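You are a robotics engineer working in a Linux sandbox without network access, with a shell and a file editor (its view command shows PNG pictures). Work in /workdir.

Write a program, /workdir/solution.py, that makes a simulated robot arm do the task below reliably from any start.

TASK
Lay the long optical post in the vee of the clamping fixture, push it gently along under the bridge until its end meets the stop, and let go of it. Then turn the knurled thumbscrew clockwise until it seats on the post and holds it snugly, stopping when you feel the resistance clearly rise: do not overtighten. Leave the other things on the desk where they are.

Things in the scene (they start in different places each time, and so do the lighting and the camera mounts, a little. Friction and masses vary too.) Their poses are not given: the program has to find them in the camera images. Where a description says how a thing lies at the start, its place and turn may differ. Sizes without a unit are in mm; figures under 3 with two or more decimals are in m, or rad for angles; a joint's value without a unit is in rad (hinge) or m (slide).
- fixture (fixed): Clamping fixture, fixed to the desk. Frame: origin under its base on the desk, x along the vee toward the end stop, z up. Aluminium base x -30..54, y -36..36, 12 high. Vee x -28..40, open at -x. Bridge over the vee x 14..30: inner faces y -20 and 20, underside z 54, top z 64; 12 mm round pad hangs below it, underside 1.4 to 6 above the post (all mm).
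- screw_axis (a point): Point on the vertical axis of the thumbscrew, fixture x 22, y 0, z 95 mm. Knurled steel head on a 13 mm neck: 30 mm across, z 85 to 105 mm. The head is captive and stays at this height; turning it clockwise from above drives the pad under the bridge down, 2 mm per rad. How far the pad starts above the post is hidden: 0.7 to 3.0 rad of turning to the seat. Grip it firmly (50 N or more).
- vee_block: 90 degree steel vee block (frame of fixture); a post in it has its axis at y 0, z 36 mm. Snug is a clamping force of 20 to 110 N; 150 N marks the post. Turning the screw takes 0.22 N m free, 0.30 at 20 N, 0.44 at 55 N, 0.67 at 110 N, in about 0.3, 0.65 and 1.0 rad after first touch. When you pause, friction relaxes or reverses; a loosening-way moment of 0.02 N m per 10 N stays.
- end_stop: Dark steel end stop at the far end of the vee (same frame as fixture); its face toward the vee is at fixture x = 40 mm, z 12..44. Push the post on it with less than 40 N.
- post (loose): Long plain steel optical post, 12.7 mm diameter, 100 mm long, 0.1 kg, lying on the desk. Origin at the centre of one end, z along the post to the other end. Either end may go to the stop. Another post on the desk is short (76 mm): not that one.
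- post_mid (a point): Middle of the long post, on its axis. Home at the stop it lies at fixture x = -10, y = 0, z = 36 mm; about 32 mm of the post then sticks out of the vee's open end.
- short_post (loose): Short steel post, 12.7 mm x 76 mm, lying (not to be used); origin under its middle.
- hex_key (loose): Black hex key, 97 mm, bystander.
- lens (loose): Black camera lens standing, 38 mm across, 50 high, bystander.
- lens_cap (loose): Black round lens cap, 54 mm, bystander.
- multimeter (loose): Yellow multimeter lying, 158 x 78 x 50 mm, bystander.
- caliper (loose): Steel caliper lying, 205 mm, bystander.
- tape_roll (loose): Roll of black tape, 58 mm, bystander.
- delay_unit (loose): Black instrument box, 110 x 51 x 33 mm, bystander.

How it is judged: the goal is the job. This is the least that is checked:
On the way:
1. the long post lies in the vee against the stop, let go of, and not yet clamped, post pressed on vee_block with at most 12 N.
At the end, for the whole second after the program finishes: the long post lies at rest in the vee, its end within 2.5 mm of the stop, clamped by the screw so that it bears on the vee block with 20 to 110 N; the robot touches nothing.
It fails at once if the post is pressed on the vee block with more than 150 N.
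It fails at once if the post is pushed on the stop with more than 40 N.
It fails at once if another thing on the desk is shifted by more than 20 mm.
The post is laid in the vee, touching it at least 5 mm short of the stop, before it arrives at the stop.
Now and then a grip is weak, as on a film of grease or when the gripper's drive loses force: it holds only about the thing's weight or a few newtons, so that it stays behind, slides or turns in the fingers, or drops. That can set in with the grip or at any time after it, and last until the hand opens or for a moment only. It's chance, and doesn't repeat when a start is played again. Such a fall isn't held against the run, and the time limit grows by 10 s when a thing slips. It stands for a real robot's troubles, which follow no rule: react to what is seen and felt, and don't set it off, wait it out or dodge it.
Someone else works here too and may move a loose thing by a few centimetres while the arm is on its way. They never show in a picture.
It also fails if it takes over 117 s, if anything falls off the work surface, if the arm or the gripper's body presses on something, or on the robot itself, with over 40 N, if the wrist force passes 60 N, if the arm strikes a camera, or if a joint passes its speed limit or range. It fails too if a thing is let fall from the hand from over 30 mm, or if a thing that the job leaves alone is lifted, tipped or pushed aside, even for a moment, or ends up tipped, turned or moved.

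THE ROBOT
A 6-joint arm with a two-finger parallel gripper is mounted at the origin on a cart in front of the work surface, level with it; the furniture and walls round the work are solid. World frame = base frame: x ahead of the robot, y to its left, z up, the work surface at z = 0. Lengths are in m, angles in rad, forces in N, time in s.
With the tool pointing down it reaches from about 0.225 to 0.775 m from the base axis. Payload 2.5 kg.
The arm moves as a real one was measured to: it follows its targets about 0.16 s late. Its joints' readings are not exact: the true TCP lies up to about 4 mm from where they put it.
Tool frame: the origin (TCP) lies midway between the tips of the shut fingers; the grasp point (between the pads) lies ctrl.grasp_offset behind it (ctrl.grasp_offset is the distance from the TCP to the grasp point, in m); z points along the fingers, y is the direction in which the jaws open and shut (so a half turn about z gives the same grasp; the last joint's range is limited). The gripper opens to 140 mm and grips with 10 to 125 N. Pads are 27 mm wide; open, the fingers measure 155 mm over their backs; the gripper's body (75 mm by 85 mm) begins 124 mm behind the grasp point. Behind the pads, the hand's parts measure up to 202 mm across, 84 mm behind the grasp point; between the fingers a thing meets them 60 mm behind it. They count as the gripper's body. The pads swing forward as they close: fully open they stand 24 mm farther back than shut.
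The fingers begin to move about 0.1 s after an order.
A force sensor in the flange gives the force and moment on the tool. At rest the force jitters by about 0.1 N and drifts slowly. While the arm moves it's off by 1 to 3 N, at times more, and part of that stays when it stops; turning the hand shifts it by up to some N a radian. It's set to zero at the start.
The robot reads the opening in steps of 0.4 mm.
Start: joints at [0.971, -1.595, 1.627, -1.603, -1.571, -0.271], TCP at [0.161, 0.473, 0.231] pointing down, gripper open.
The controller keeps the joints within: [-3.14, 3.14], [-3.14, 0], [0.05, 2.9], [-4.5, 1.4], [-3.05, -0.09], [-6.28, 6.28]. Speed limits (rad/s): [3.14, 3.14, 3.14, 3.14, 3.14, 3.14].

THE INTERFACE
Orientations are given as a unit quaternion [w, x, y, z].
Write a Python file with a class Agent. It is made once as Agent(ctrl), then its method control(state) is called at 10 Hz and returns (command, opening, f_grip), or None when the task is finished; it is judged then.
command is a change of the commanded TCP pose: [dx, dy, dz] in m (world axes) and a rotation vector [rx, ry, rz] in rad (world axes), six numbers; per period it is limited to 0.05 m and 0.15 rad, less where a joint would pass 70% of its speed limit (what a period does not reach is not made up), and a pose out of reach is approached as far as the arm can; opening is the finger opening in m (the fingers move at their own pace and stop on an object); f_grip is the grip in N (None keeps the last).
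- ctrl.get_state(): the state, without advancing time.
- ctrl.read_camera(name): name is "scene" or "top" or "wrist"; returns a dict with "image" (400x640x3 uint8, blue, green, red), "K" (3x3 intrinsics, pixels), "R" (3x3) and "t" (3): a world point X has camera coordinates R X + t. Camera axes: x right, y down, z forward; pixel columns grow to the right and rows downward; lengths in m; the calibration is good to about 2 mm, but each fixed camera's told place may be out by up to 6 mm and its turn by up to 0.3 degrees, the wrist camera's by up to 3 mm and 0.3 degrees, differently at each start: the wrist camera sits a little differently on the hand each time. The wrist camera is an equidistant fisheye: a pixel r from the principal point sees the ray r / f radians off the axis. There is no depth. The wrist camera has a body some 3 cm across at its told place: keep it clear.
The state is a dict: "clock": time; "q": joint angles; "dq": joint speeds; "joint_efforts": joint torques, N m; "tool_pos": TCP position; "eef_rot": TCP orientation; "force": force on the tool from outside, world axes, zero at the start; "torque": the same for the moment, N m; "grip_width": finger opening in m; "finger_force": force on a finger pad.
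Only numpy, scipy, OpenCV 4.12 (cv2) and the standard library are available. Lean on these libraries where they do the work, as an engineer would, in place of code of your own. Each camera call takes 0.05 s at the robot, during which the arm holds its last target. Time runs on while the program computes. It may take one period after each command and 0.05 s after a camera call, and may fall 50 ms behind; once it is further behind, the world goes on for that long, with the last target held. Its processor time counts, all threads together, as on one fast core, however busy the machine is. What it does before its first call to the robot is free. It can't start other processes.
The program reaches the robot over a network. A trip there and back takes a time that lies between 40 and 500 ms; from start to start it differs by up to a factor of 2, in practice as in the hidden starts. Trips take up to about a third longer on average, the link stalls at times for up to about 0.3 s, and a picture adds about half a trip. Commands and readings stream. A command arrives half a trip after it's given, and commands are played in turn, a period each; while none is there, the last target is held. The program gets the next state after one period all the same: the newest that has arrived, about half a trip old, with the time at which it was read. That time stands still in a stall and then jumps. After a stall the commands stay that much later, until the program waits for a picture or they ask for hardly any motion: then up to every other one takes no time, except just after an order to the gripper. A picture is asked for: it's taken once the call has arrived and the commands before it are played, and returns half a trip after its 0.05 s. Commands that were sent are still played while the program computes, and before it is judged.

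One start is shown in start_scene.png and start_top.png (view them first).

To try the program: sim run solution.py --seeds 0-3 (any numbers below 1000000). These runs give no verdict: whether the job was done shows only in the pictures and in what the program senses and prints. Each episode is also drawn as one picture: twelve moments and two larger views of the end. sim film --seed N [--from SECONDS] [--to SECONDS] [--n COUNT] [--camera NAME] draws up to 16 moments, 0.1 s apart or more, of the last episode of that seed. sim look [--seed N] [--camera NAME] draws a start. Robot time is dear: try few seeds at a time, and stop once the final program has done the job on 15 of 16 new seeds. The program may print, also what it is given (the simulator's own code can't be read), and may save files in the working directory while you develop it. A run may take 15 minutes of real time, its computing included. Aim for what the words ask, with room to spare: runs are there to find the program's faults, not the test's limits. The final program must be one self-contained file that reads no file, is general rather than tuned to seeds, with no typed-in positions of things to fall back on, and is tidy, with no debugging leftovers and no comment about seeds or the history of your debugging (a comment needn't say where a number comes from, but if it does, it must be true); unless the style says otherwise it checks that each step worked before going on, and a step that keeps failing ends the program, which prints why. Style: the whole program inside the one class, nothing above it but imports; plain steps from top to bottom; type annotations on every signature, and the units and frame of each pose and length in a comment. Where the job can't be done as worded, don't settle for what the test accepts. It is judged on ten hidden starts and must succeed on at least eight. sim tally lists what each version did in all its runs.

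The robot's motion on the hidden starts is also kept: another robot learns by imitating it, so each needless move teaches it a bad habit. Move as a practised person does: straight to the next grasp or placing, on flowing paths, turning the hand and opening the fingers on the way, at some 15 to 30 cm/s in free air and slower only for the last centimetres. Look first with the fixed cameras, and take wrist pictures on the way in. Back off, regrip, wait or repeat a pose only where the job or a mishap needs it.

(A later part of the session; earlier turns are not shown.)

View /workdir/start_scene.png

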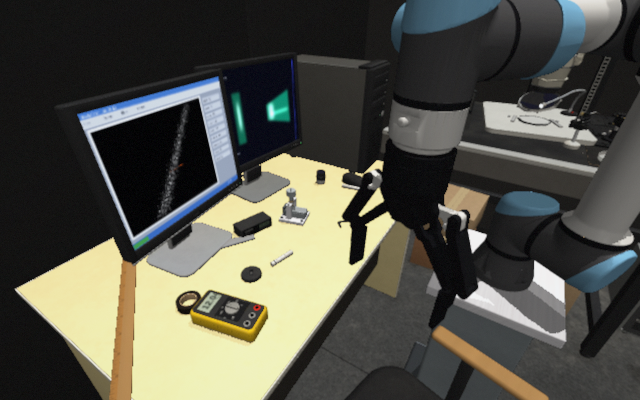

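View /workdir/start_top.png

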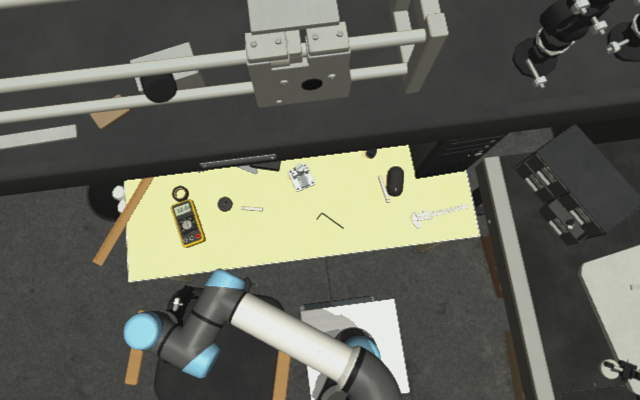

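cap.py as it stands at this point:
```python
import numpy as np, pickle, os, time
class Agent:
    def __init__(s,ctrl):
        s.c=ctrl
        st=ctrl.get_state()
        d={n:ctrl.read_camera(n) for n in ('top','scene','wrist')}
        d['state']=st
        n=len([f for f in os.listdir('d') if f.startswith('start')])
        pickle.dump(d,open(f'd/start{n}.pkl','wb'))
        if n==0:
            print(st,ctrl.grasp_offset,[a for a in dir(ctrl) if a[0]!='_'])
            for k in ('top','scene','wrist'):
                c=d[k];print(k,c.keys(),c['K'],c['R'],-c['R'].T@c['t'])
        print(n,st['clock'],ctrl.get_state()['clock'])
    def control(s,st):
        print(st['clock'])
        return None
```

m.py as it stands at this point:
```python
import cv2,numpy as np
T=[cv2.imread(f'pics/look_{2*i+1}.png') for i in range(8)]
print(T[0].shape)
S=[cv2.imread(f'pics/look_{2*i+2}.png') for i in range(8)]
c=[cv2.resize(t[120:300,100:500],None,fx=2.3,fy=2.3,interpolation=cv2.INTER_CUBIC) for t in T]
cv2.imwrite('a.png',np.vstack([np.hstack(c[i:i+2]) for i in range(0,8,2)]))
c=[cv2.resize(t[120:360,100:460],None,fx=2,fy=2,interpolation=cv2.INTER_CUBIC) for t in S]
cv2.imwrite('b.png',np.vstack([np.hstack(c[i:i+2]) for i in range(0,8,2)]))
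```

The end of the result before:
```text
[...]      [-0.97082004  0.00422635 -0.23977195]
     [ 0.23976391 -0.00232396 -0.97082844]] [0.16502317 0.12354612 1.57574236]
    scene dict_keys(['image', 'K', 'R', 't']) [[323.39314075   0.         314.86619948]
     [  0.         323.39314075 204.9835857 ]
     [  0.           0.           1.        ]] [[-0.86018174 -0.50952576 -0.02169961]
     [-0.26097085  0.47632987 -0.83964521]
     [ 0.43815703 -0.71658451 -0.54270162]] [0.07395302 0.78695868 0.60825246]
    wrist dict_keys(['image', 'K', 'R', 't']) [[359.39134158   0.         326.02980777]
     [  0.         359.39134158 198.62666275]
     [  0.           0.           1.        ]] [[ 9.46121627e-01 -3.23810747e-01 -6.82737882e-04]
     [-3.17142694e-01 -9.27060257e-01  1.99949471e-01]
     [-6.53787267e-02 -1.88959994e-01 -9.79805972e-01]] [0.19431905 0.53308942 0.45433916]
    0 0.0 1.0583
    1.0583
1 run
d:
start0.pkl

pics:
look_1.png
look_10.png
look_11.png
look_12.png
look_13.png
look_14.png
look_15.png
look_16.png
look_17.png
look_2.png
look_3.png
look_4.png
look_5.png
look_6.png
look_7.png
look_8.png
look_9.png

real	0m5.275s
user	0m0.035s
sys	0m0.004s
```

```bash
cd /workdir; for s in 1 2 3 4 5 6 7; do sim run cap.py --seeds $s-$s | tail -3|head -1; done; cat > ortho.py <<'E'
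import cv2,numpy as np,pickle,sys
def proj(c,X,fish):
    P=X@c['R'].T+c['t'];K=c['K']
    if fish:
        r=np.hypot(P[...,0],P[...,1]);s=np.arctan2(r,P[...,2])/np.maximum(r,1e-9)
    else: s=1/P[...,2]
    return np.stack([K[0,0]*P[...,0]*s+K[0,2],K[1,1]*P[...,1]*s+K[1,2]],-1)
def ortho(c,fish,z=0.006,x=(.8,.3),y=(.55,-.45),res=.0015):
    xs=np.arange(x[0],x[1],-res);ys=np.arange(y[0],y[1],-res)
    X=np.stack(np.broadcast_arrays(xs[:,None],ys[None,:],z),-1)
    uv=proj(c,X,fish).astype(np.float32)
    return cv2.remap(c['image'],uv[...,0],uv[...,1],cv2.INTER_CUBIC)
if __name__=='__main__':
    rows=[]
    for i in (0,2,4,6):
        d=pickle.load(open(f'd/start{i}.pkl','rb'))
        rows.append(np.hstack([ortho(d[k],k=='wrist') for k in ('top','scene','wrist')]))
        print([np.round(-d[k]['R'].T@d[k]['t'],4) for k in ('top','scene','wrist')],d['wrist']['K'][[0,0,1],[0,2,2]],d['state']['tool_pos'])
    cv2.imwrite('a.png',np.vstack(rows))
E
python3 ortho.py
```

View /workdir/a.png

```text
    1 0.0 1.0667
    2 0.0 1.0167
    3 0.0 1.2
    4 0.0 0.9667
    5 0.0 1.35
    6 0.0 1.2833
    7 0.0 0.875
[array([0.165 , 0.1235, 1.5757]), array([0.074 , 0.787 , 0.6083]), array([0.1943, 0.5331, 0.4543])] [359.39134158 326.02980777 198.62666275] [0.16144985 0.47320742 0.23118574]
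[array([0.1511, 0.1053, 1.6001]), array([0.0693, 0.7867, 0.6168]), array([0.1943, 0.5331, 0.4543])] [359.39134158 326.02980777 198.62666275] [0.16143394 0.47322074 0.23118128]
[array([0.167 , 0.1111, 1.5679]), array([0.0853, 0.8091, 0.6326]), array([0.1943, 0.5331, 0.4543])] [359.39134158 326.02980777 198.62666275] [0.16143283 0.47322058 0.23118478]
[array([0.1492, 0.0925, 1.5988]), array([0.0917, 0.8148, 0.6336]), array([0.1943, 0.5331, 0.4543])] [359.39134158 326.02980777 198.62666275] [0.16146569 0.47321596 0.23120572]
```

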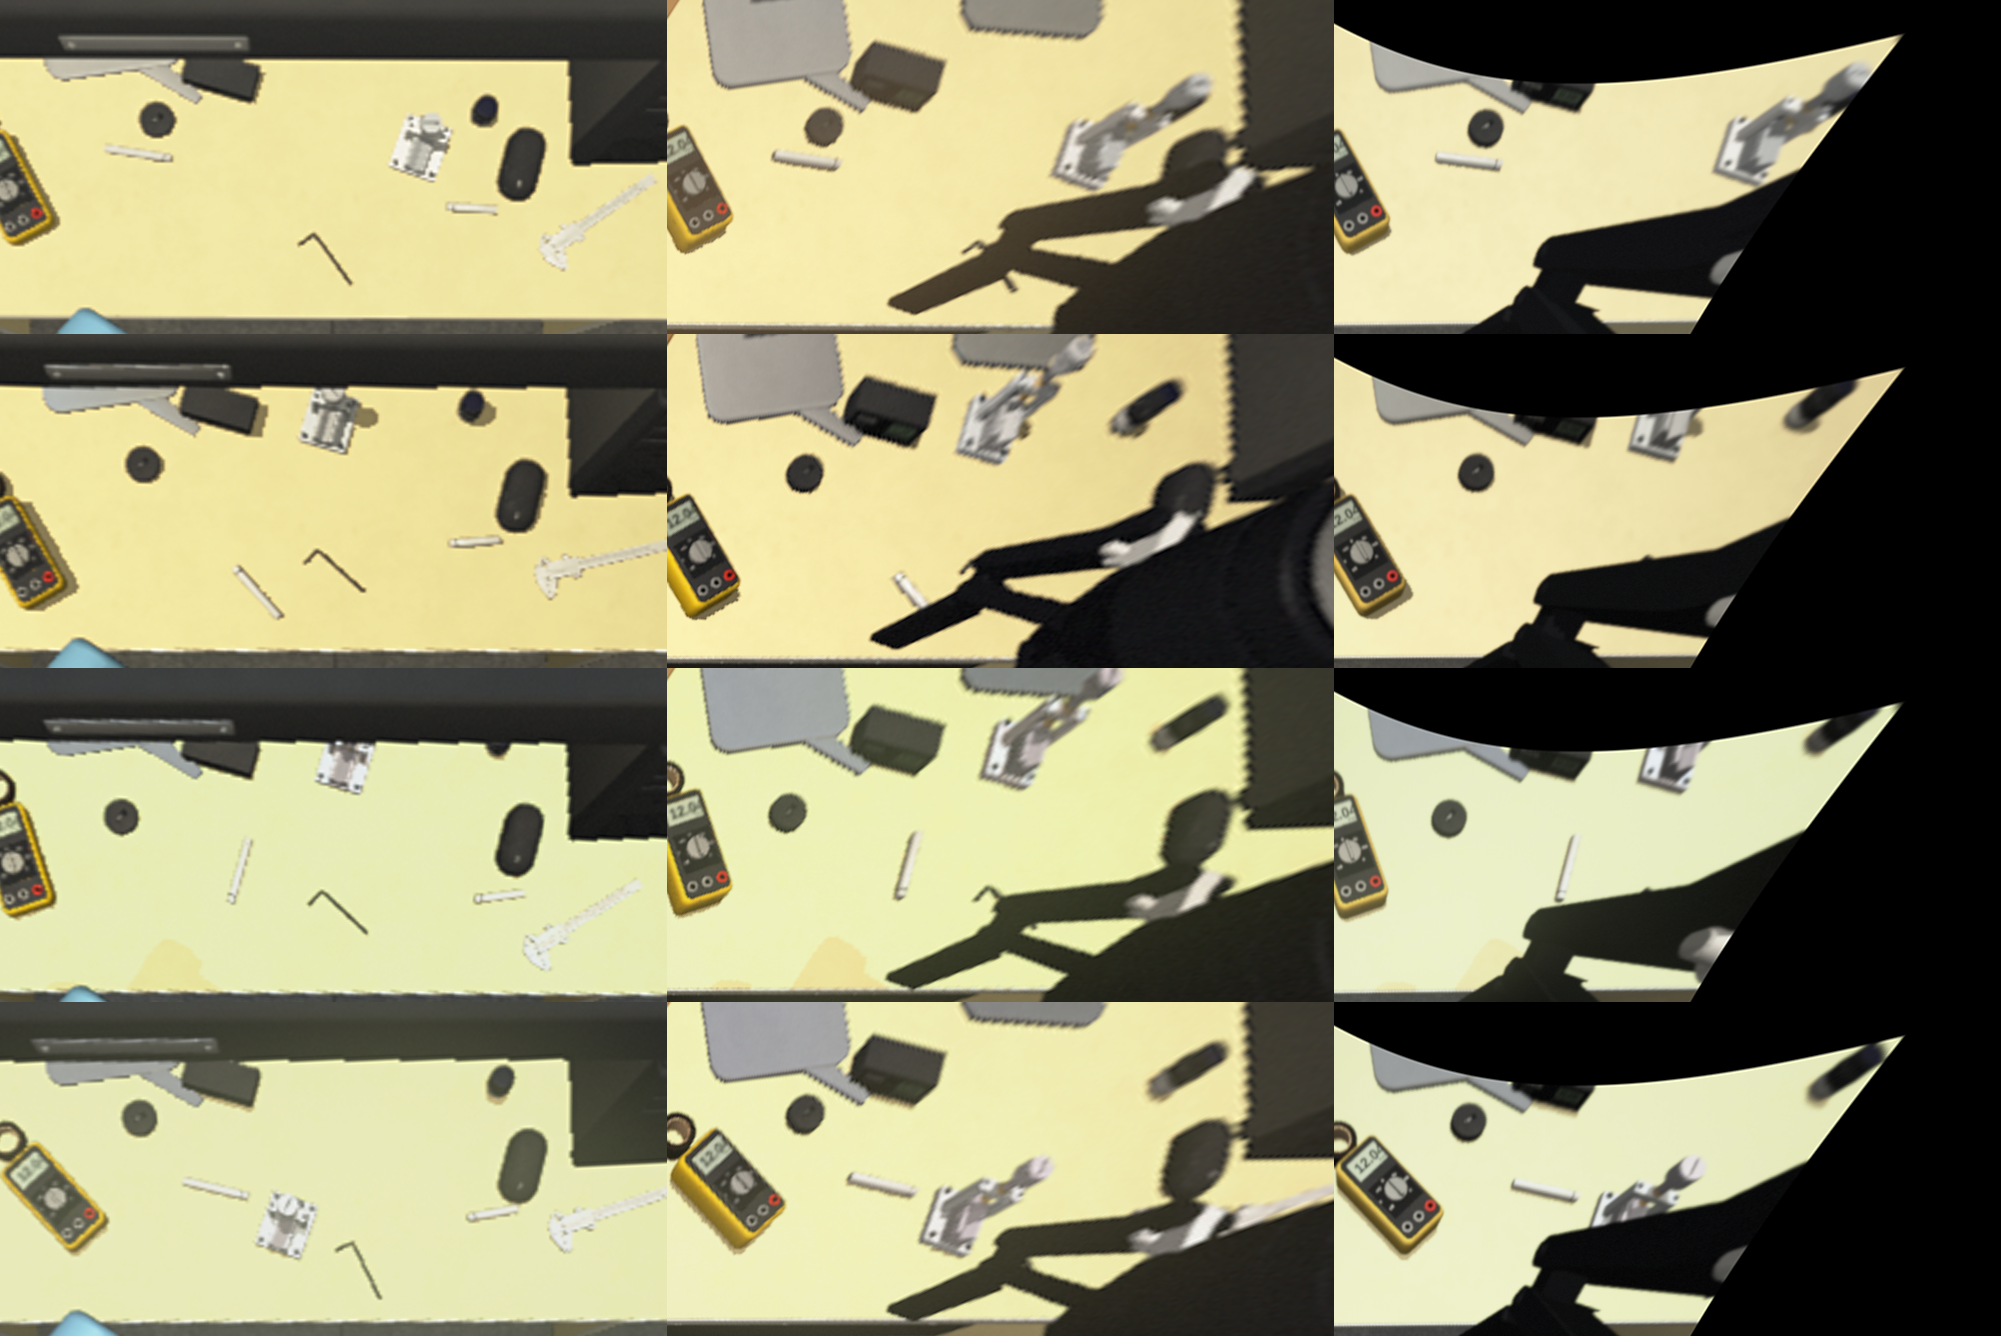

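```bash
cd /workdir; rm pics/*; for s in $(seq 10 49); do sim look --seed $s --camera top; done > looks.txt; cat > m.py <<E
import cv2,numpy as np
T=[cv2.imread(l.split()[1]) for l in open('looks.txt')]
c=[cv2.resize(t[130:280,150:450],None,fx=1.3,fy=1.3,interpolation=cv2.INTER_CUBIC) for t in T]
for i,a in enumerate(c): cv2.putText(a,str(i+10),(5,20),0,.6,(0,0,255),2)
cv2.imwrite('a.png',np.vstack([np.hstack(c[i:i+5]) for i in range(0,40,5)]))
E
python3 m.py
cat > ex.py <<'E'
import numpy as np, pickle, os, time
from scipy.spatial.transform import Rotation as Rot
class Agent:
    def __init__(s,ctrl):
        s.c=ctrl; st=ctrl.get_state(); s.p=st['tool_pos'].copy(); R=Rot.from_quat(st['eef_rot'],scalar_first=True).as_matrix()
        s.yaw=np.arctan2(R[1,0],R[0,0]); s.g=s.run(); s.log=[]; s.pics=[]; s.o=.14
    def go(s,p,yaw,n):
        p0,y0=s.p.copy(),s.yaw
        for i in range(1,n+1):
            u=i/n;u=u*u*(3-2*u)
            q=p0+(np.array(p)-p0)*u;y=y0+(yaw-y0)*u
            c=np.r_[q-s.p,0,0,y-s.yaw];s.p=q;s.yaw=y
            yield c,s.o,30
    def pic(s):
        s.pics.append(s.c.read_camera('wrist')); s.pics[-1]['state']=s.c.get_state()
    def run(s):
        s.o=.045
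        yield from s.go([.51,.30,.08],-.2,20)
        s.pic(); s.pic(); s.pic()
        yield from s.go([.50,.0,.14],-.25,15)
        s.pic()
        yield from s.go([.487,-.052,.07],-.25,8)
        s.pic(); s.pic(); s.pic()
        yield from s.go([.487,-.052,.14],-.25,6)
        yield from s.go([.60,-.085,.14],-.25,8)
        s.pic(); s.pic()
        yield from s.go([.60,-.085,.14],-3.5,40)
        s.pic(); s.pic()
    def control(s,st):
        s.log.append(dict(st,cp=s.p.copy(),cy=s.yaw))
        r=next(s.g,None)
        if r is None: pickle.dump((s.log,s.pics),open('d/ex.pkl','wb'))
        return r
E
sim run ex.py --seeds 0-0
```

View /workdir/a.png

```text
seed 0: ran (15.67 s)
  peaks (forces smoothed over 0.04 s; joint_speed as a share of its limit): {'wrist_N': 0.96, 'joint_speed': 0.38}
seed 0 drawn, picture: /workdir/pics/film_9_0.png
1 run
```

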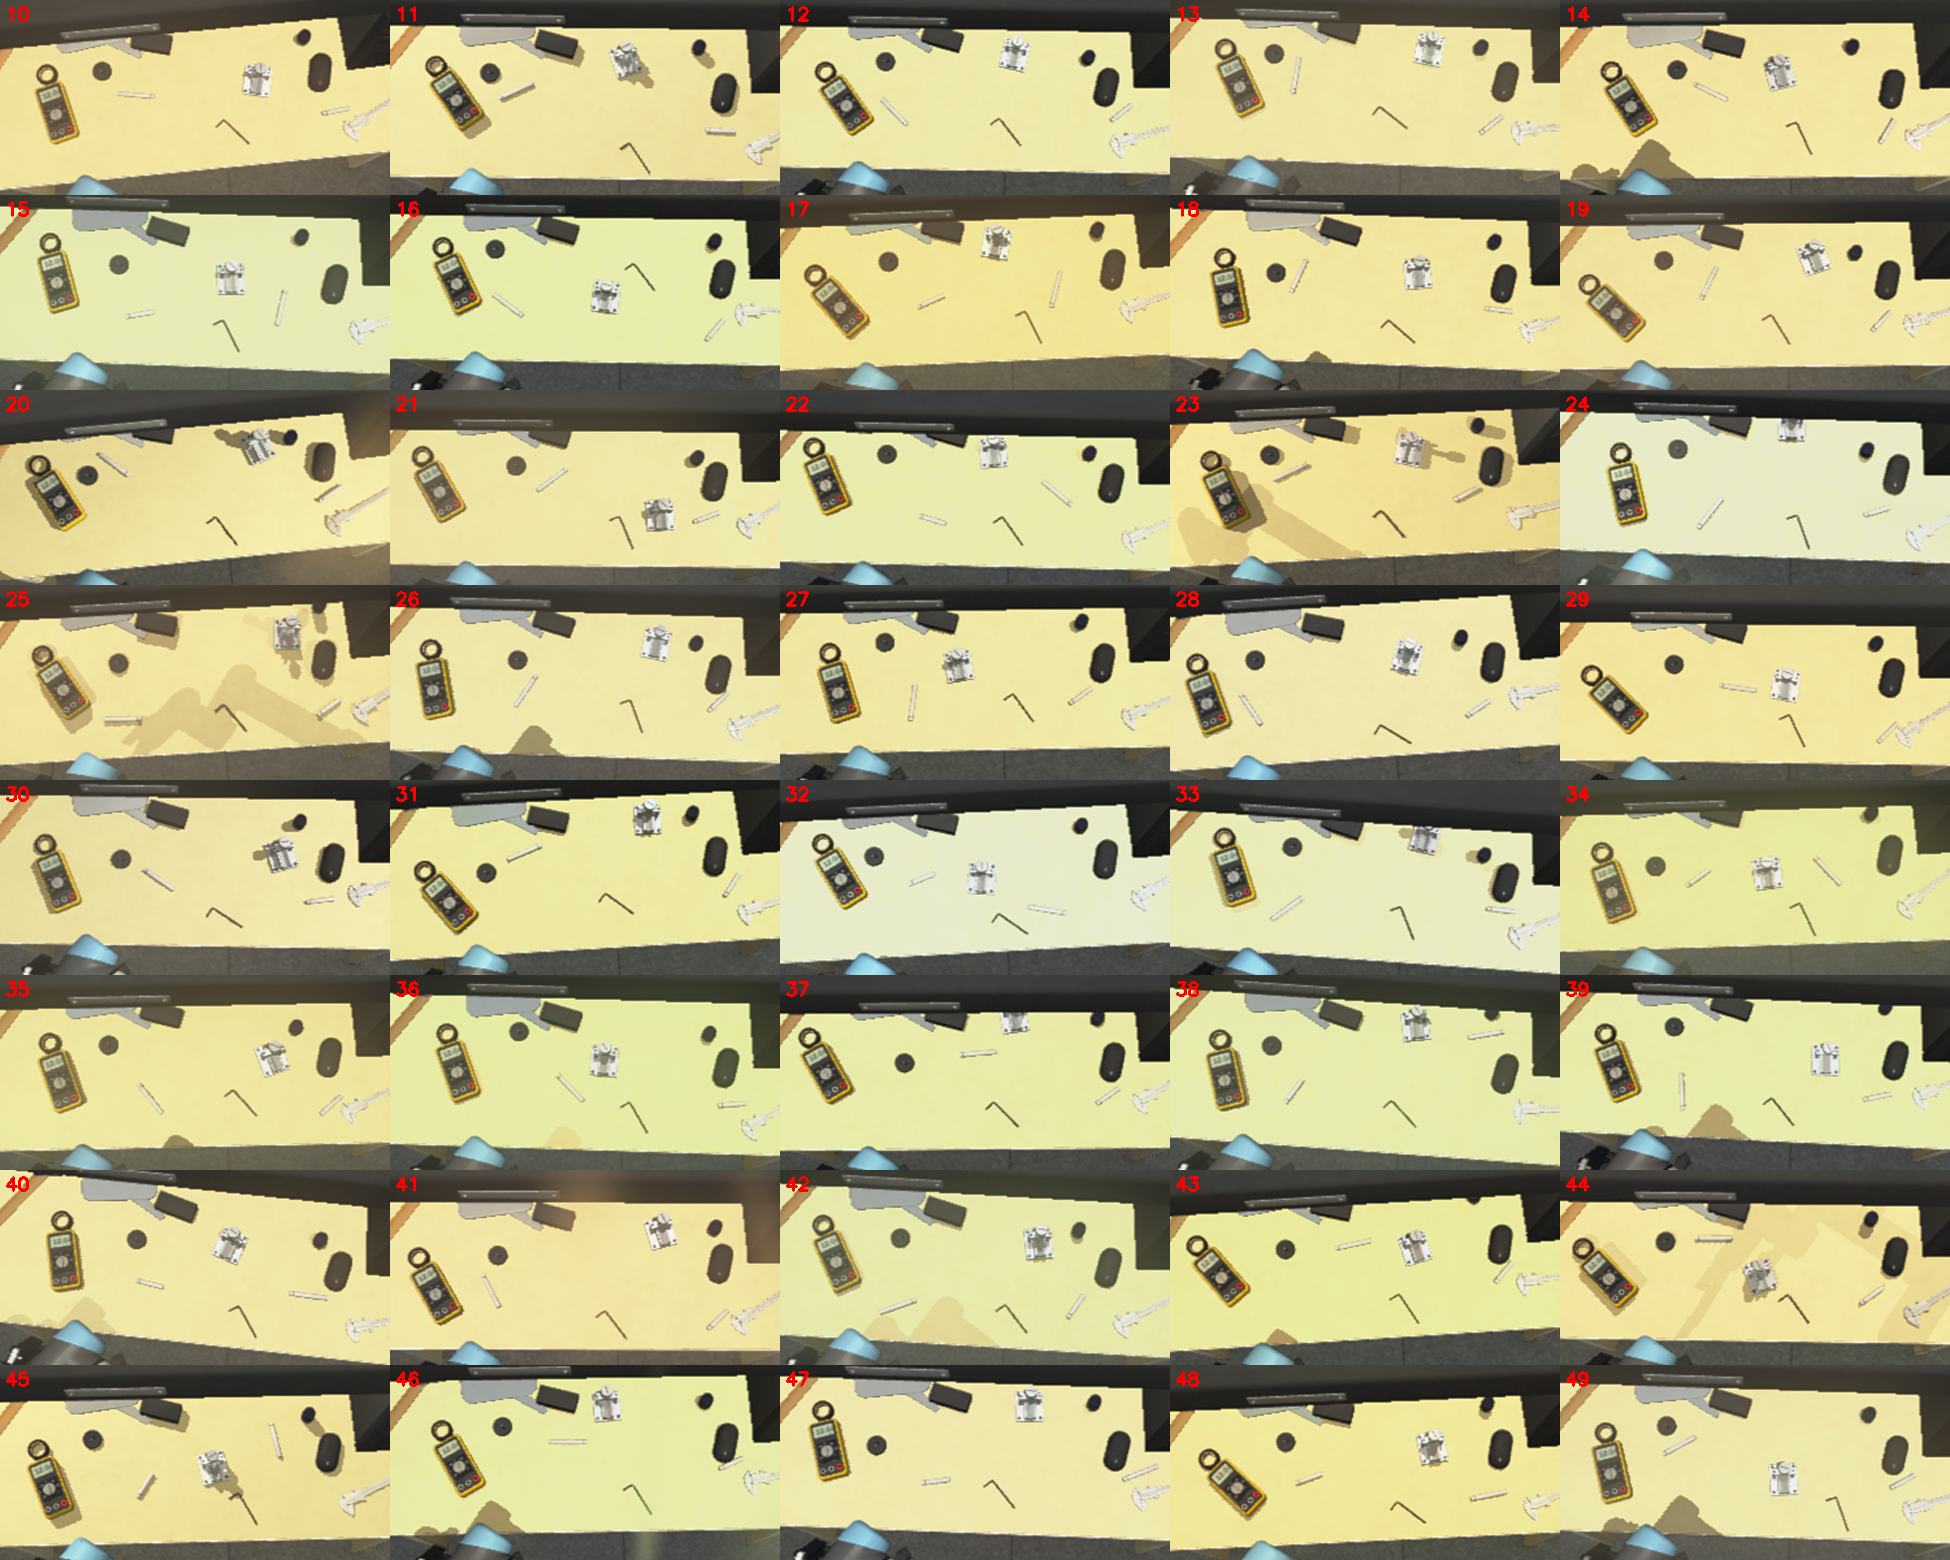

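```bash
cd /workdir; cat > v.py <<'E'
import pickle,cv2,numpy as np
from scipy.spatial.transform import Rotation as Rot
np.set_printoptions(precision=4,suppress=True,linewidth=200)
log,P=pickle.load(open('d/ex.pkl','rb'))
for c in P:
    s=c['state'];R=Rot.from_quat(s['eef_rot'],scalar_first=True).as_matrix()
    C=-c['R'].T@c['t'];print(round(s['clock'],2),C,s['tool_pos'],R.T@(C-s['tool_pos']))
print(R.T@c['R'].T)
cv2.imwrite('a.png',np.vstack([np.hstack([P[i]['image'] for i in r]) for r in ((0,2,3),(4,6,10))]))
cv2.imwrite('b.png',np.hstack([cv2.resize(P[6]['image'][0:260,210:450],None,fx=4,fy=4,interpolation=cv2.INTER_CUBIC),cv2.resize(P[8]['image'][100:360,210:450],None,fx=4,fy=4,interpolation=cv2.INTER_CUBIC)]))
for s in log[::2]:
    R=Rot.from_quat(s['eef_rot'],scalar_first=True).as_matrix()
    print(round(s['clock'],2),s['cp'],s['tool_pos'],round(s['cy'],3),round(np.arctan2(R[1,0],R[0,0]),3),s['force'].round(2),s['torque'].round(3),s['grip_width'])
E
python3 v.py; python3 -c "import matplotlib"
```

View /workdir/a.png

View /workdir/b.png

View /workdir/pics/film_9_0.png

```text
2.36 [0.5679 0.28   0.3058] [0.5092 0.3003 0.0803] [ 0.0615  0.0085 -0.2255]
2.73 [0.5735 0.2751 0.3032] [0.51 0.3  0.08] [ 0.0672  0.0118 -0.2231]
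3.22 [0.5736 0.2751 0.3032] [0.51 0.3  0.08] [ 0.0673  0.0118 -0.2231]
5.17 [ 0.5629 -0.0166  0.3609] [0.5001 0.0018 0.1396] [ 0.0654  0.0023 -0.2213]
6.38 [ 0.5509 -0.074   0.3013] [ 0.4873 -0.0508  0.0716] [ 0.0673  0.0067 -0.2297]
6.76 [ 0.5493 -0.08    0.2932] [ 0.487 -0.052  0.07 ] [ 0.0673  0.0117 -0.2232]
7.15 [ 0.5493 -0.08    0.2932] [ 0.487 -0.052  0.07 ] [ 0.0673  0.0118 -0.2232]
8.98 [ 0.649  -0.1093  0.3633] [ 0.5974 -0.0842  0.14  ] [ 0.0562  0.0115 -0.2233]
9.4 [ 0.6621 -0.113   0.3631] [ 0.6   -0.085  0.14 ] [ 0.0672  0.0118 -0.2231]
13.87 [ 0.5405 -0.0514  0.3632] [ 0.6   -0.085  0.14 ] [ 0.0674  0.0108 -0.2231]
14.26 [ 0.5411 -0.0504  0.3632] [ 0.6   -0.085  0.14 ] [ 0.0673  0.0117 -0.2231]
[[-0.0008 -0.9798 -0.2   ]
 [ 1.     -0.0006 -0.0008]
 [ 0.0007 -0.2     0.9798]]
0.0 [0.1614 0.4732 0.2312] [0.1614 0.4732 0.2312] 1.242 1.242 [0. 0. 0.] [-0. -0.  0.] 0.139908
0.07 [0.1712 0.4684 0.227 ] [0.1614 0.4732 0.2312] 1.202 1.242 [ 0.    0.14 -0.13] [ 0.    -0.005  0.   ] 0.139908
0.27 [0.1977 0.4552 0.2155] [0.162 0.473 0.231] 1.092 1.24 [-0.22 -0.14 -0.44] [0.025 0.017 0.007] 0.134013
0.46 [0.2367 0.4358 0.1985] [0.1708 0.4687 0.2272] 0.931 1.203 [-1.04  0.22  0.18] [0.034 0.094 0.007] 0.08646000000000001
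0.67 [0.2841 0.4122 0.178 ] [0.1953 0.4568 0.2167] 0.734 1.102 [-0.39  0.87  0.73] [ 0.031  0.048 -0.005] 0.045195
0.89 [0.3357 0.3866 0.1556] [0.2378 0.436  0.1983] 0.521 0.927 [ 0.5  -0.98 -1.48] [ 0.014 -0.003 -0.01 ] 0.045195
1.05 [0.3873 0.361  0.1332] [0.2744 0.418  0.1824] 0.308 0.776 [ 1.96 -0.56  0.28] [-0.017 -0.052 -0.011] 0.045195
1.29 [0.4347 0.3374 0.1127] [0.3358 0.3877 0.1559] 0.111 0.522 [ 1.77 -2.86 -0.02] [-0.079 -0.099 -0.024] 0.045195
1.46 [0.4738 0.318  0.0957] [0.3785 0.3664 0.1373] -0.05 0.345 [ 4.24 -3.47 -1.03] [-0.11  -0.156 -0.039] 0.045195
1.69 [0.5002 0.3048 0.0842] [0.4337 0.3387 0.1133] -0.16 0.117 [ 4.57 -5.06 -0.85] [-0.164 -0.18  -0.051] 0.045195
1.86 [0.51 0.3  0.08] [0.4665 0.3221 0.099 ] -0.2 -0.02 [ 6.01 -6.48 -0.49] [-0.19  -0.212 -0.058] 0.045195
3.38 [0.5095 0.2854 0.0829] [0.51 0.3  0.08] -0.202 -0.2 [ 4.61 -6.34 -0.58] [-0.217 -0.163 -0.069] 0.045195
3.62 [0.5082 0.2474 0.0905] [0.5099 0.2989 0.0802] -0.209 -0.2 [ 4.65 -6.2  -1.1 ] [-0.167 -0.163 -0.073] 0.045195
3.83 [0.5065 0.1944 0.1011] [0.5095 0.284  0.0832] -0.218 -0.202 [ 5.96 -5.67 -0.21] [-0.105 -0.177 -0.071] 0.045195
4.02 [0.5045 0.135  0.113 ] [0.5087 0.2494 0.0902] -0.227 -0.208 [ 4.52 -4.24  0.22] [-0.123 -0.175 -0.069] 0.045195
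4.21 [0.5026 0.0778 0.1244] [0.5074 0.2065 0.0988] -0.237 -0.215 [ 6.33 -5.94  0.07] [-0.124 -0.182 -0.074] 0.045195
4.41 [0.501  0.0312 0.1338] [0.5058 0.1499 0.1101] -0.245 -0.225 [ 3.91 -4.76 -0.14] [-0.197 -0.167 -0.072] 0.045195
4.58 [0.5001 0.0038 0.1392] [0.5042 0.0993 0.1202] -0.249 -0.233 [ 5.47 -6.86 -0.44] [-0.249 -0.173 -0.073] 0.045195
5.28 [ 0.4994 -0.0022  0.137 ] [0.5001 0.0005 0.1399] -0.25 -0.25 [ 4.74 -6.99 -0.04] [-0.231 -0.163 -0.077] 0.045195
5.47 [ 0.4959 -0.0165  0.1179] [0.5    0.0001 0.14  ] -0.25 -0.25 [ 4.83 -6.44  0.02] [-0.196 -0.177 -0.073] 0.045195
5.67 [ 0.4911 -0.0355  0.0921] [ 0.4992 -0.0036  0.1352] -0.25 -0.25 [ 5.81 -6.27  1.13] [-0.156 -0.188 -0.077] 0.045195
5.87 [ 0.4876 -0.0498  0.073 ] [ 0.4962 -0.0164  0.118 ] -0.25 -0.25 [ 5.66 -7.2   0.77] [-0.18  -0.198 -0.08 ] 0.045195
7.25 [ 0.487  -0.052   0.0752] [ 0.487 -0.052  0.07 ] -0.25 -0.25 [ 4.9  -6.37  0.25] [-0.198 -0.176 -0.07 ] 0.045195
7.45 [ 0.487 -0.052  0.105] [ 0.487 -0.052  0.07 ] -0.25 -0.25 [ 5.21 -6.39  0.42] [-0.203 -0.181 -0.073] 0.045195
7.64 [ 0.487  -0.052   0.1348] [ 0.4868 -0.0519  0.0751] -0.25 -0.25 [ 5.15 -6.56 -1.65] [-0.206 -0.181 -0.075] 0.045195
7.85 [ 0.4919 -0.0534  0.14  ] [ 0.4871 -0.052   0.1   ] -0.25 -0.25 [ 5.8  -6.65 -0.34] [-0.222 -0.192 -0.081] 0.045195
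8.05 [ 0.5228 -0.0624  0.14  ] [ 0.4874 -0.0521  0.1287] -0.25 -0.25 [ 5.17 -6.03 -0.44] [-0.217 -0.188 -0.081] 0.045195
8.26 [ 0.5642 -0.0746  0.14  ] [ 0.4929 -0.0537  0.1391] -0.25 -0.25 [ 4.47 -6.89 -0.02] [-0.185 -0.045 -0.071] 0.045195
8.44 [ 0.5951 -0.0836  0.14  ] [ 0.5167 -0.0606  0.1404] -0.25 -0.25 [ 3.23 -7.08 -0.04] [-0.189 -0.09  -0.077] 0.045195
9.53 [ 0.6   -0.085  0.14 ] [ 0.6   -0.085  0.14 ] -0.256 -0.25 [ 4.45 -7.13 -0.25] [-0.224 -0.155 -0.07 ] 0.045195
9.74 [ 0.6   -0.085  0.14 ] [ 0.6   -0.085  0.14 ] -0.302 -0.25 [ 3.89 -6.97  0.01] [-0.229 -0.155 -0.069] 0.045195
9.96 [ 0.6   -0.085  0.14 ] [ 0.6   -0.085  0.14 ] -0.39 -0.263 [ 4.22 -7.41  0.22] [-0.241 -0.151 -0.065] 0.045195
10.13 [ 0.6   -0.085  0.14 ] [ 0.6   -0.085  0.14 ] -0.514 -0.299 [ 5.14 -6.67 -0.51] [-0.218 -0.169 -0.073] 0.045195
10.35 [ 0.6   -0.085  0.14 ] [ 0.6   -0.085  0.14 ] -0.67 -0.389 [ 4.34 -8.33 -0.39] [-0.255 -0.144 -0.077] 0.045195
10.55 [ 0.6   -0.085  0.14 ] [ 0.6   -0.085  0.14 ] -0.852 -0.511 [ 4.41 -8.34  0.31] [-0.269 -0.141 -0.077] 0.045195
10.71 [ 0.6   -0.085  0.14 ] [ 0.6   -0.085  0.14 ] -1.057 -0.63 [ 4.02 -9.56  0.7 ] [-0.298 -0.131 -0.089] 0.045195
10.92 [ 0.6   -0.085  0.14 ] [ 0.6   -0.085  0.14 ] -1.278 -0.814 [  4.04 -10.32  -0.55] [-0.319 -0.113 -0.097] 0.045195
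11.14 [ 0.6   -0.085  0.14 ] [ 0.6   -0.085  0.14 ] -1.512 -1.032 [  1.03 -11.16   0.21] [-0.365 -0.067 -0.11 ] 0.045195
11.32 [ 0.6   -0.085  0.14 ] [ 0.6   -0.085  0.14 ] -1.753 -1.222 [  0.67 -12.45  -0.21] [-0.386 -0.048 -0.114] 0.045195
11.55 [ 0.6   -0.085  0.14 ] [ 0.6   -0.085  0.14 ] -1.997 -1.492 [ -0.45 -12.1   -0.34] [-0.398  0.018 -0.114] 0.045195
11.72 [ 0.6   -0.085  0.14 ] [ 0.6   -0.085  0.14 ] -2.238 -1.691 [ -1.36 -13.2    0.2 ] [-0.404  0.033 -0.117] 0.045195
11.95 [ 0.6   -0.085  0.14 ] [ 0.6   -0.085  0.14 ] -2.472 -1.975 [ -1.83 -12.82  -0.72] [-0.404  0.097 -0.113] 0.045195
12.14 [ 0.6   -0.085  0.14 ] [ 0.6   -0.085  0.14 ] -2.693 -2.205 [ -4.22 -12.    -0.7 ] [-0.391  0.156 -0.105] 0.045195
12.35 [ 0.6   -0.085  0.14 ] [ 0.6   -0.085  0.14 ] -2.898 -2.449 [ -5.7  -10.04  -0.2 ] [-0.349  0.207 -0.096] 0.045195
12.52 [ 0.6   -0.085  0.14 ] [ 0.6   -0.085  0.14 ] -3.08 -2.636 [-6.83 -8.85 -0.57] [-0.322  0.221 -0.086] 0.045195
12.73 [ 0.6   -0.085  0.14 ] [ 0.6   -0.085  0.14 ] -3.236 -2.861 [-8.08 -8.96  0.19] [-0.282  0.263 -0.073] 0.045195
12.96 [ 0.6   -0.085  0.14 ] [ 0.6   -0.085  0.14 ] -3.36 -3.069 [-7.69 -7.9   0.59] [-0.259  0.266 -0.062] 0.045195
13.14 [ 0.6   -0.085  0.14 ] [ 0.6   -0.085  0.14 ] -3.448 3.07 [-7.9  -7.26  0.02] [-0.215  0.27  -0.056] 0.045195
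13.35 [ 0.6   -0.085  0.14 ] [ 0.6   -0.085  0.14 ] -3.494 2.937 [-8.09 -5.73  0.26] [-0.181  0.291 -0.056] 0.045195
Traceback (most recent call last):
  File "<string>", line 1, in <module>
    import matplotlib
ModuleNotFoundError: No module named 'matplotlib'
```

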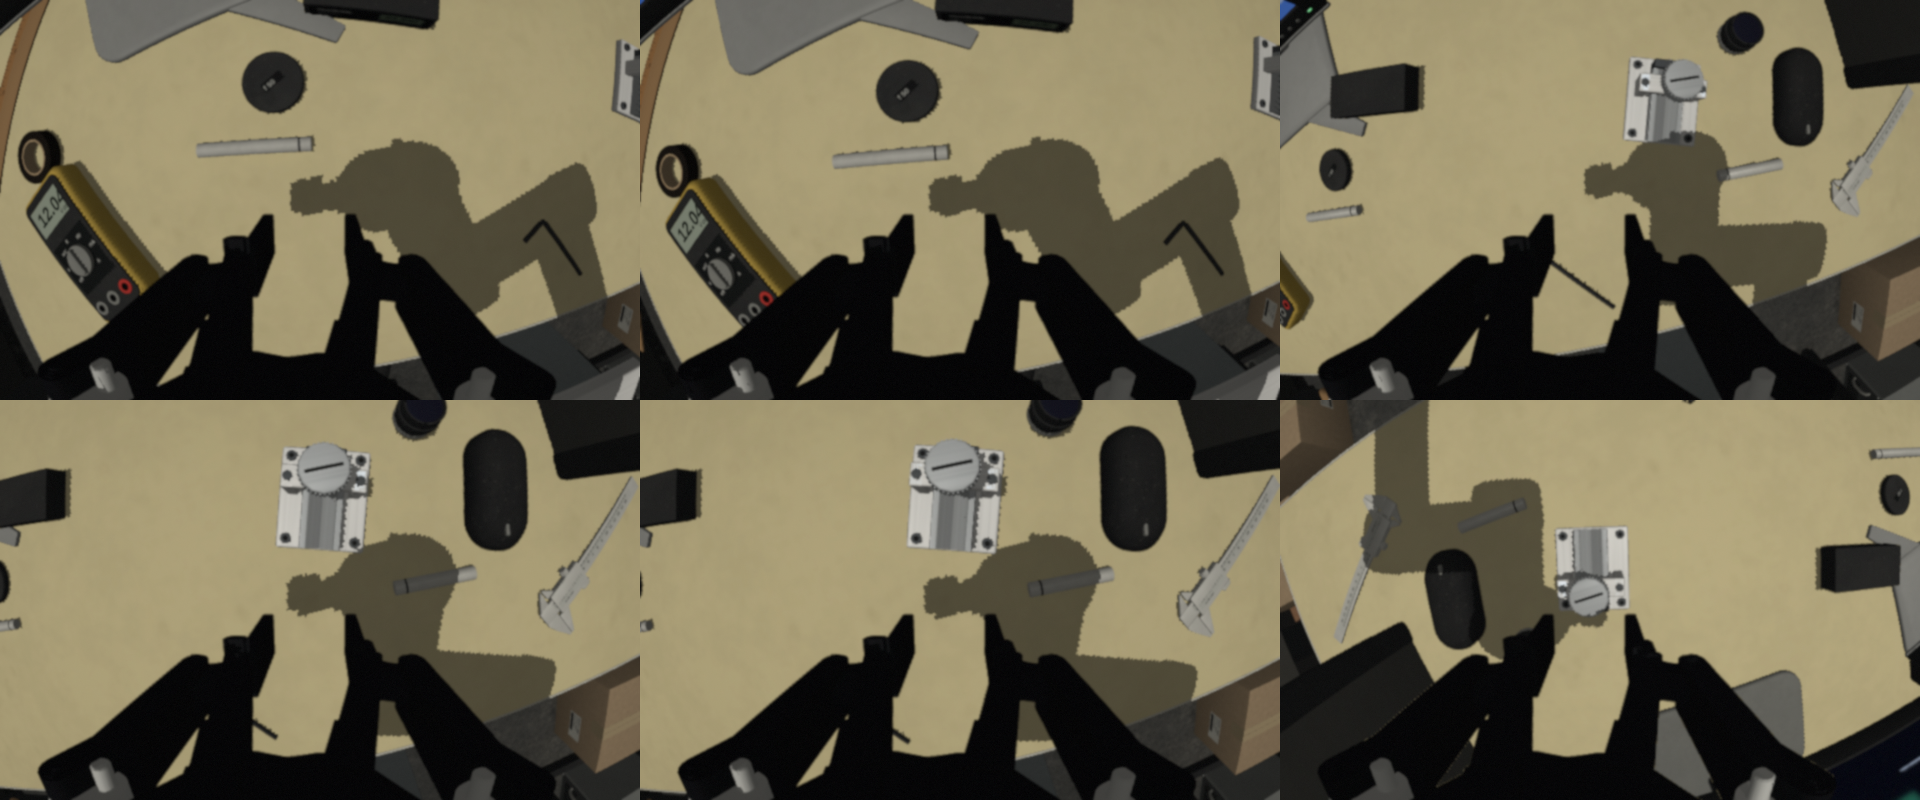

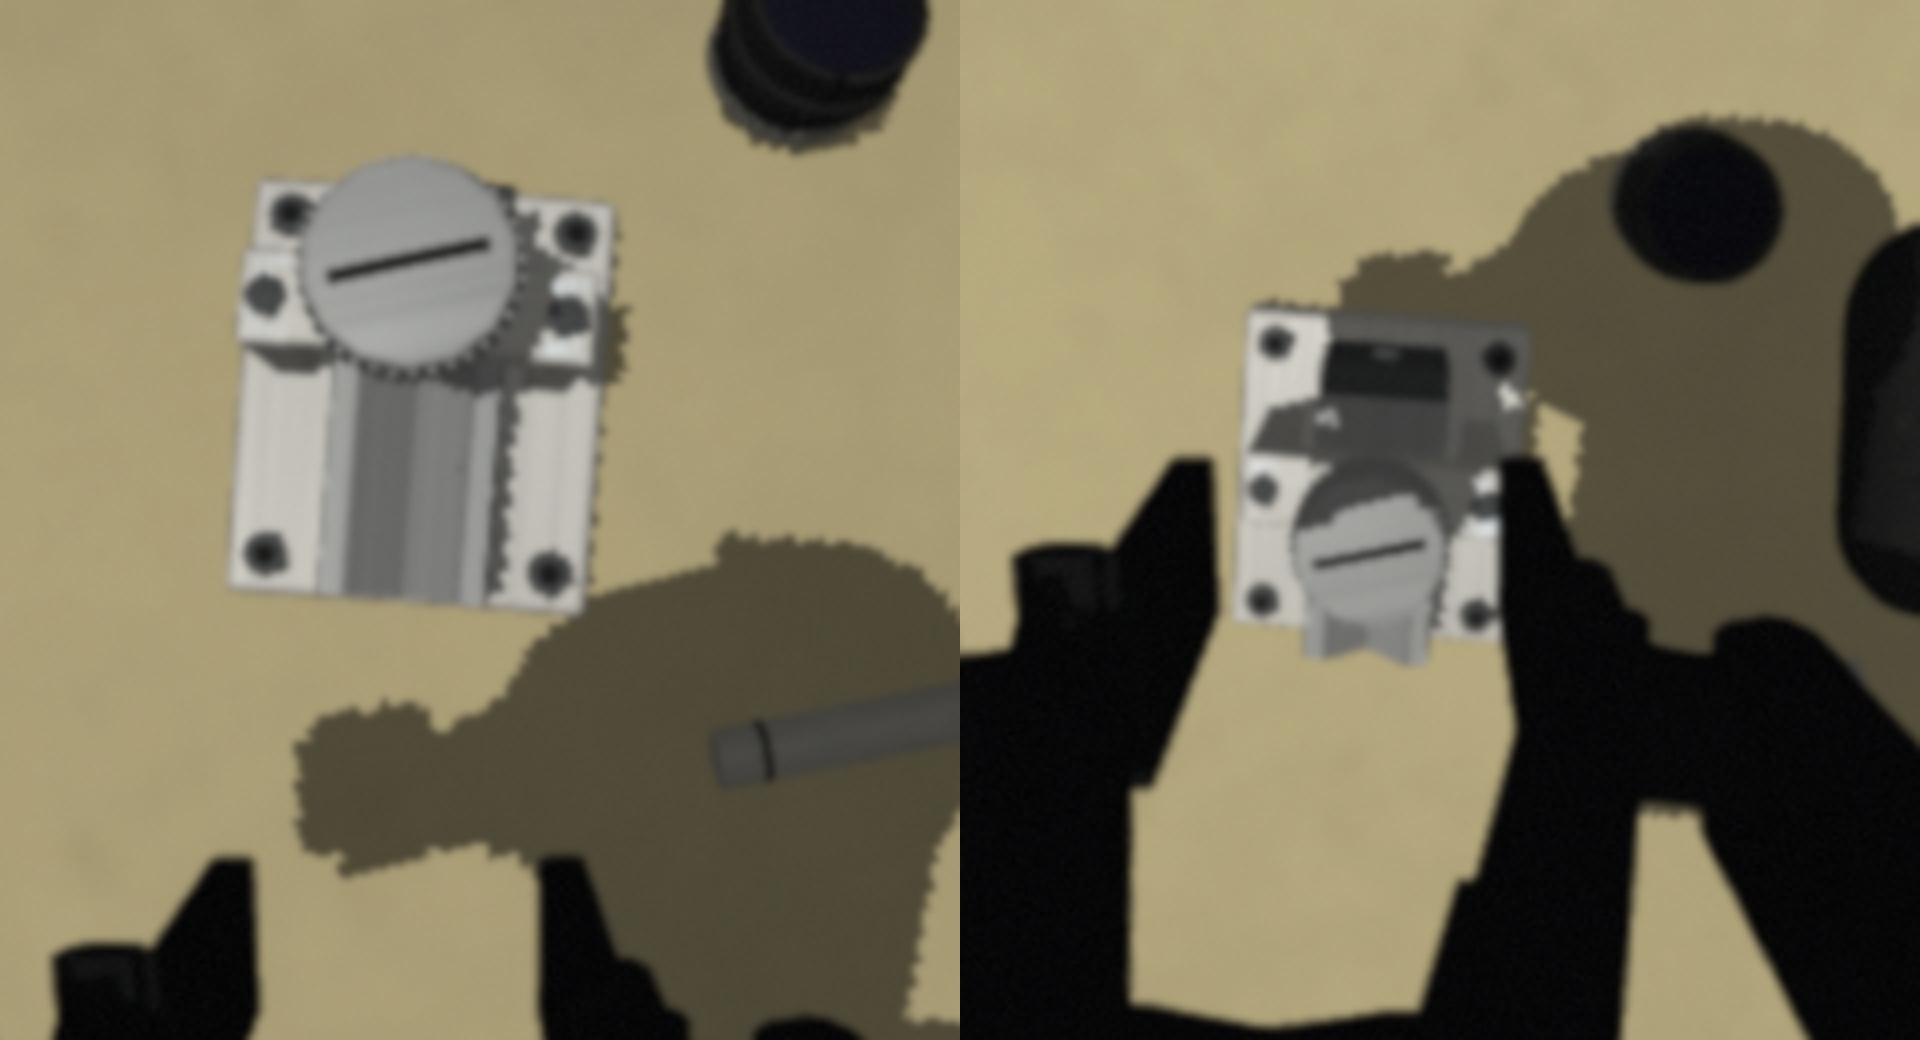

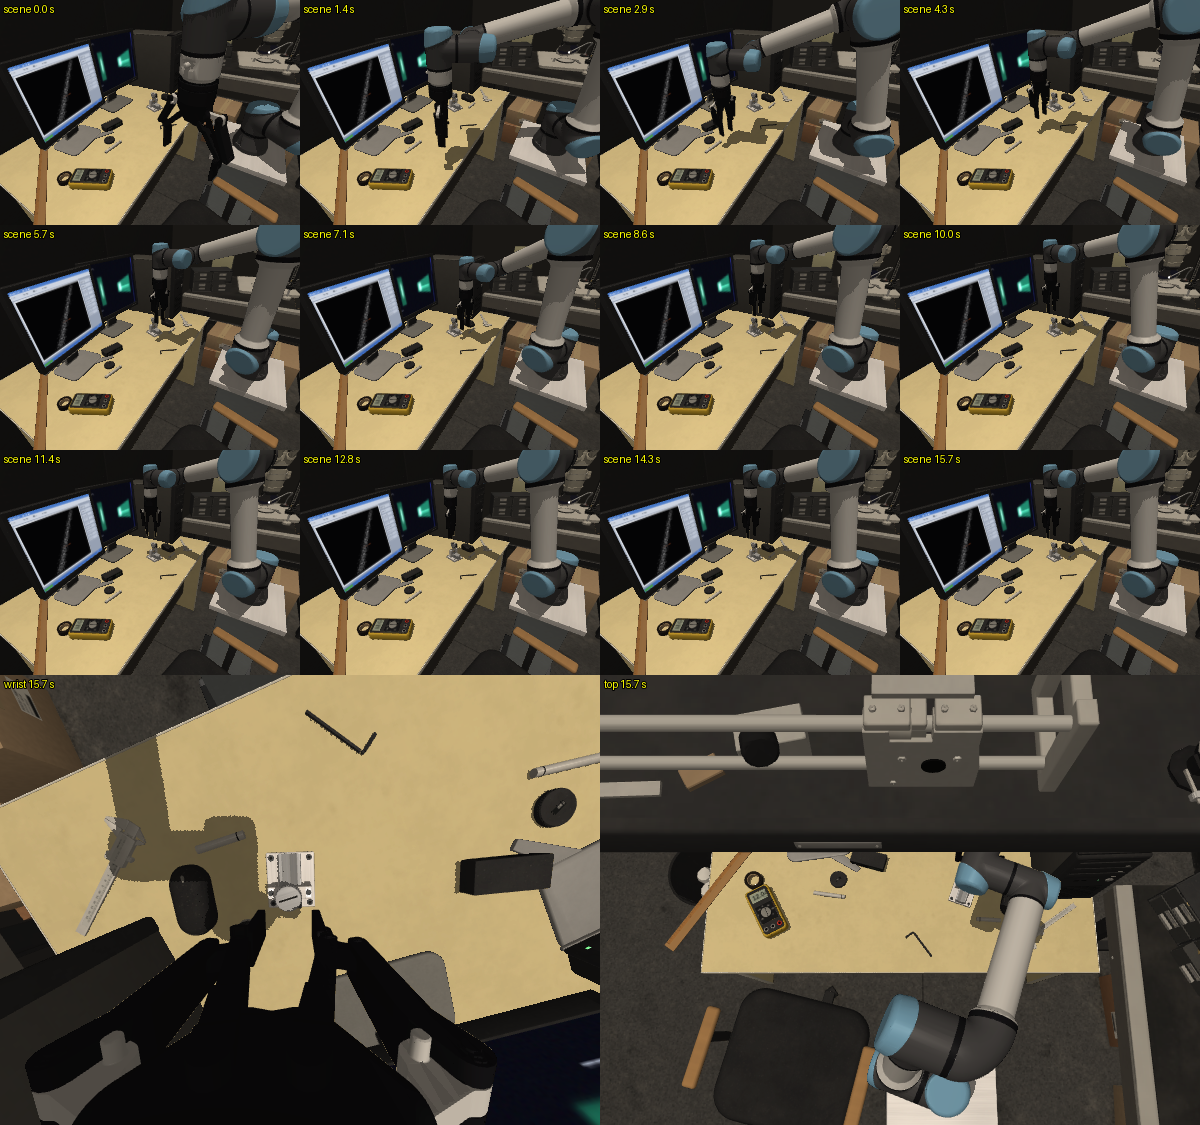

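```bash
cd /workdir; cat > geo.py <<'E'
import numpy as np
def ray(c,uv):
    K=c['K'];d=(np.asarray(uv,float)-K[:2,2])/K[0,0];r=np.linalg.norm(d,axis=-1,keepdims=True)
    return np.concatenate([d/r*np.sin(r),np.cos(r)],-1)@c['R']
def hit(c,uv,z):
    C=-c['R'].T@c['t'];d=ray(c,uv);return C+d*((z-C[2])/d[...,2:])
E
python3 - <<'E'
import pickle,numpy as np
from geo import *
np.set_printoptions(precision=4,suppress=True)
log,P=pickle.load(open('d/ex.pkl','rb'))
for i,o in ((2,[(193,162),(310,152)]),(0,[(197,150),(314,143)])):
    a=hit(P[i],o,.00635);print(a,np.linalg.norm(a[0]-a[1]))
b=np.array([(290,213),(577,233),(265,553),(549,574)])/4-.375+[210,0]
a=hit(P[6],b,.012);print(a,np.linalg.norm(a[0]-a[1]),np.linalg.norm(a[0]-a[2]),a[0]+a[1]-a[2]-a[3])
print(hit(P[6],np.array([(265,294),(568,315)])/4-.375+[210,0],.064),hit(P[6],np.array([(409,260)])/4-.375+[210,0],.105))
print(hit(P[8],np.array([(1210-960,458),(1502-960,458)])/4-.375+[210,100],.1414))
E
```

```text
[[0.5691 0.3941 0.0064]
 [0.5554 0.2925 0.0064]] 0.10247291992752512
[[0.5696 0.3937 0.0064]
 [0.5559 0.2924 0.0064]] 0.10228650734354586
[[ 0.6148 -0.0612  0.012 ]
 [ 0.5966 -0.1143  0.012 ]
 [ 0.5506 -0.0396  0.012 ]
 [ 0.5325 -0.0924  0.012 ]] 0.05613352609381318 0.06777018578615057 [ 0.1283 -0.0436  0.    ]
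[[ 0.5908 -0.0576  0.064 ]
 [ 0.5752 -0.1032  0.064 ]] [[ 0.5827 -0.0809  0.105 ]]
[[ 0.6171 -0.0657  0.1414]
 [ 0.6056 -0.1109  0.1414]]
```

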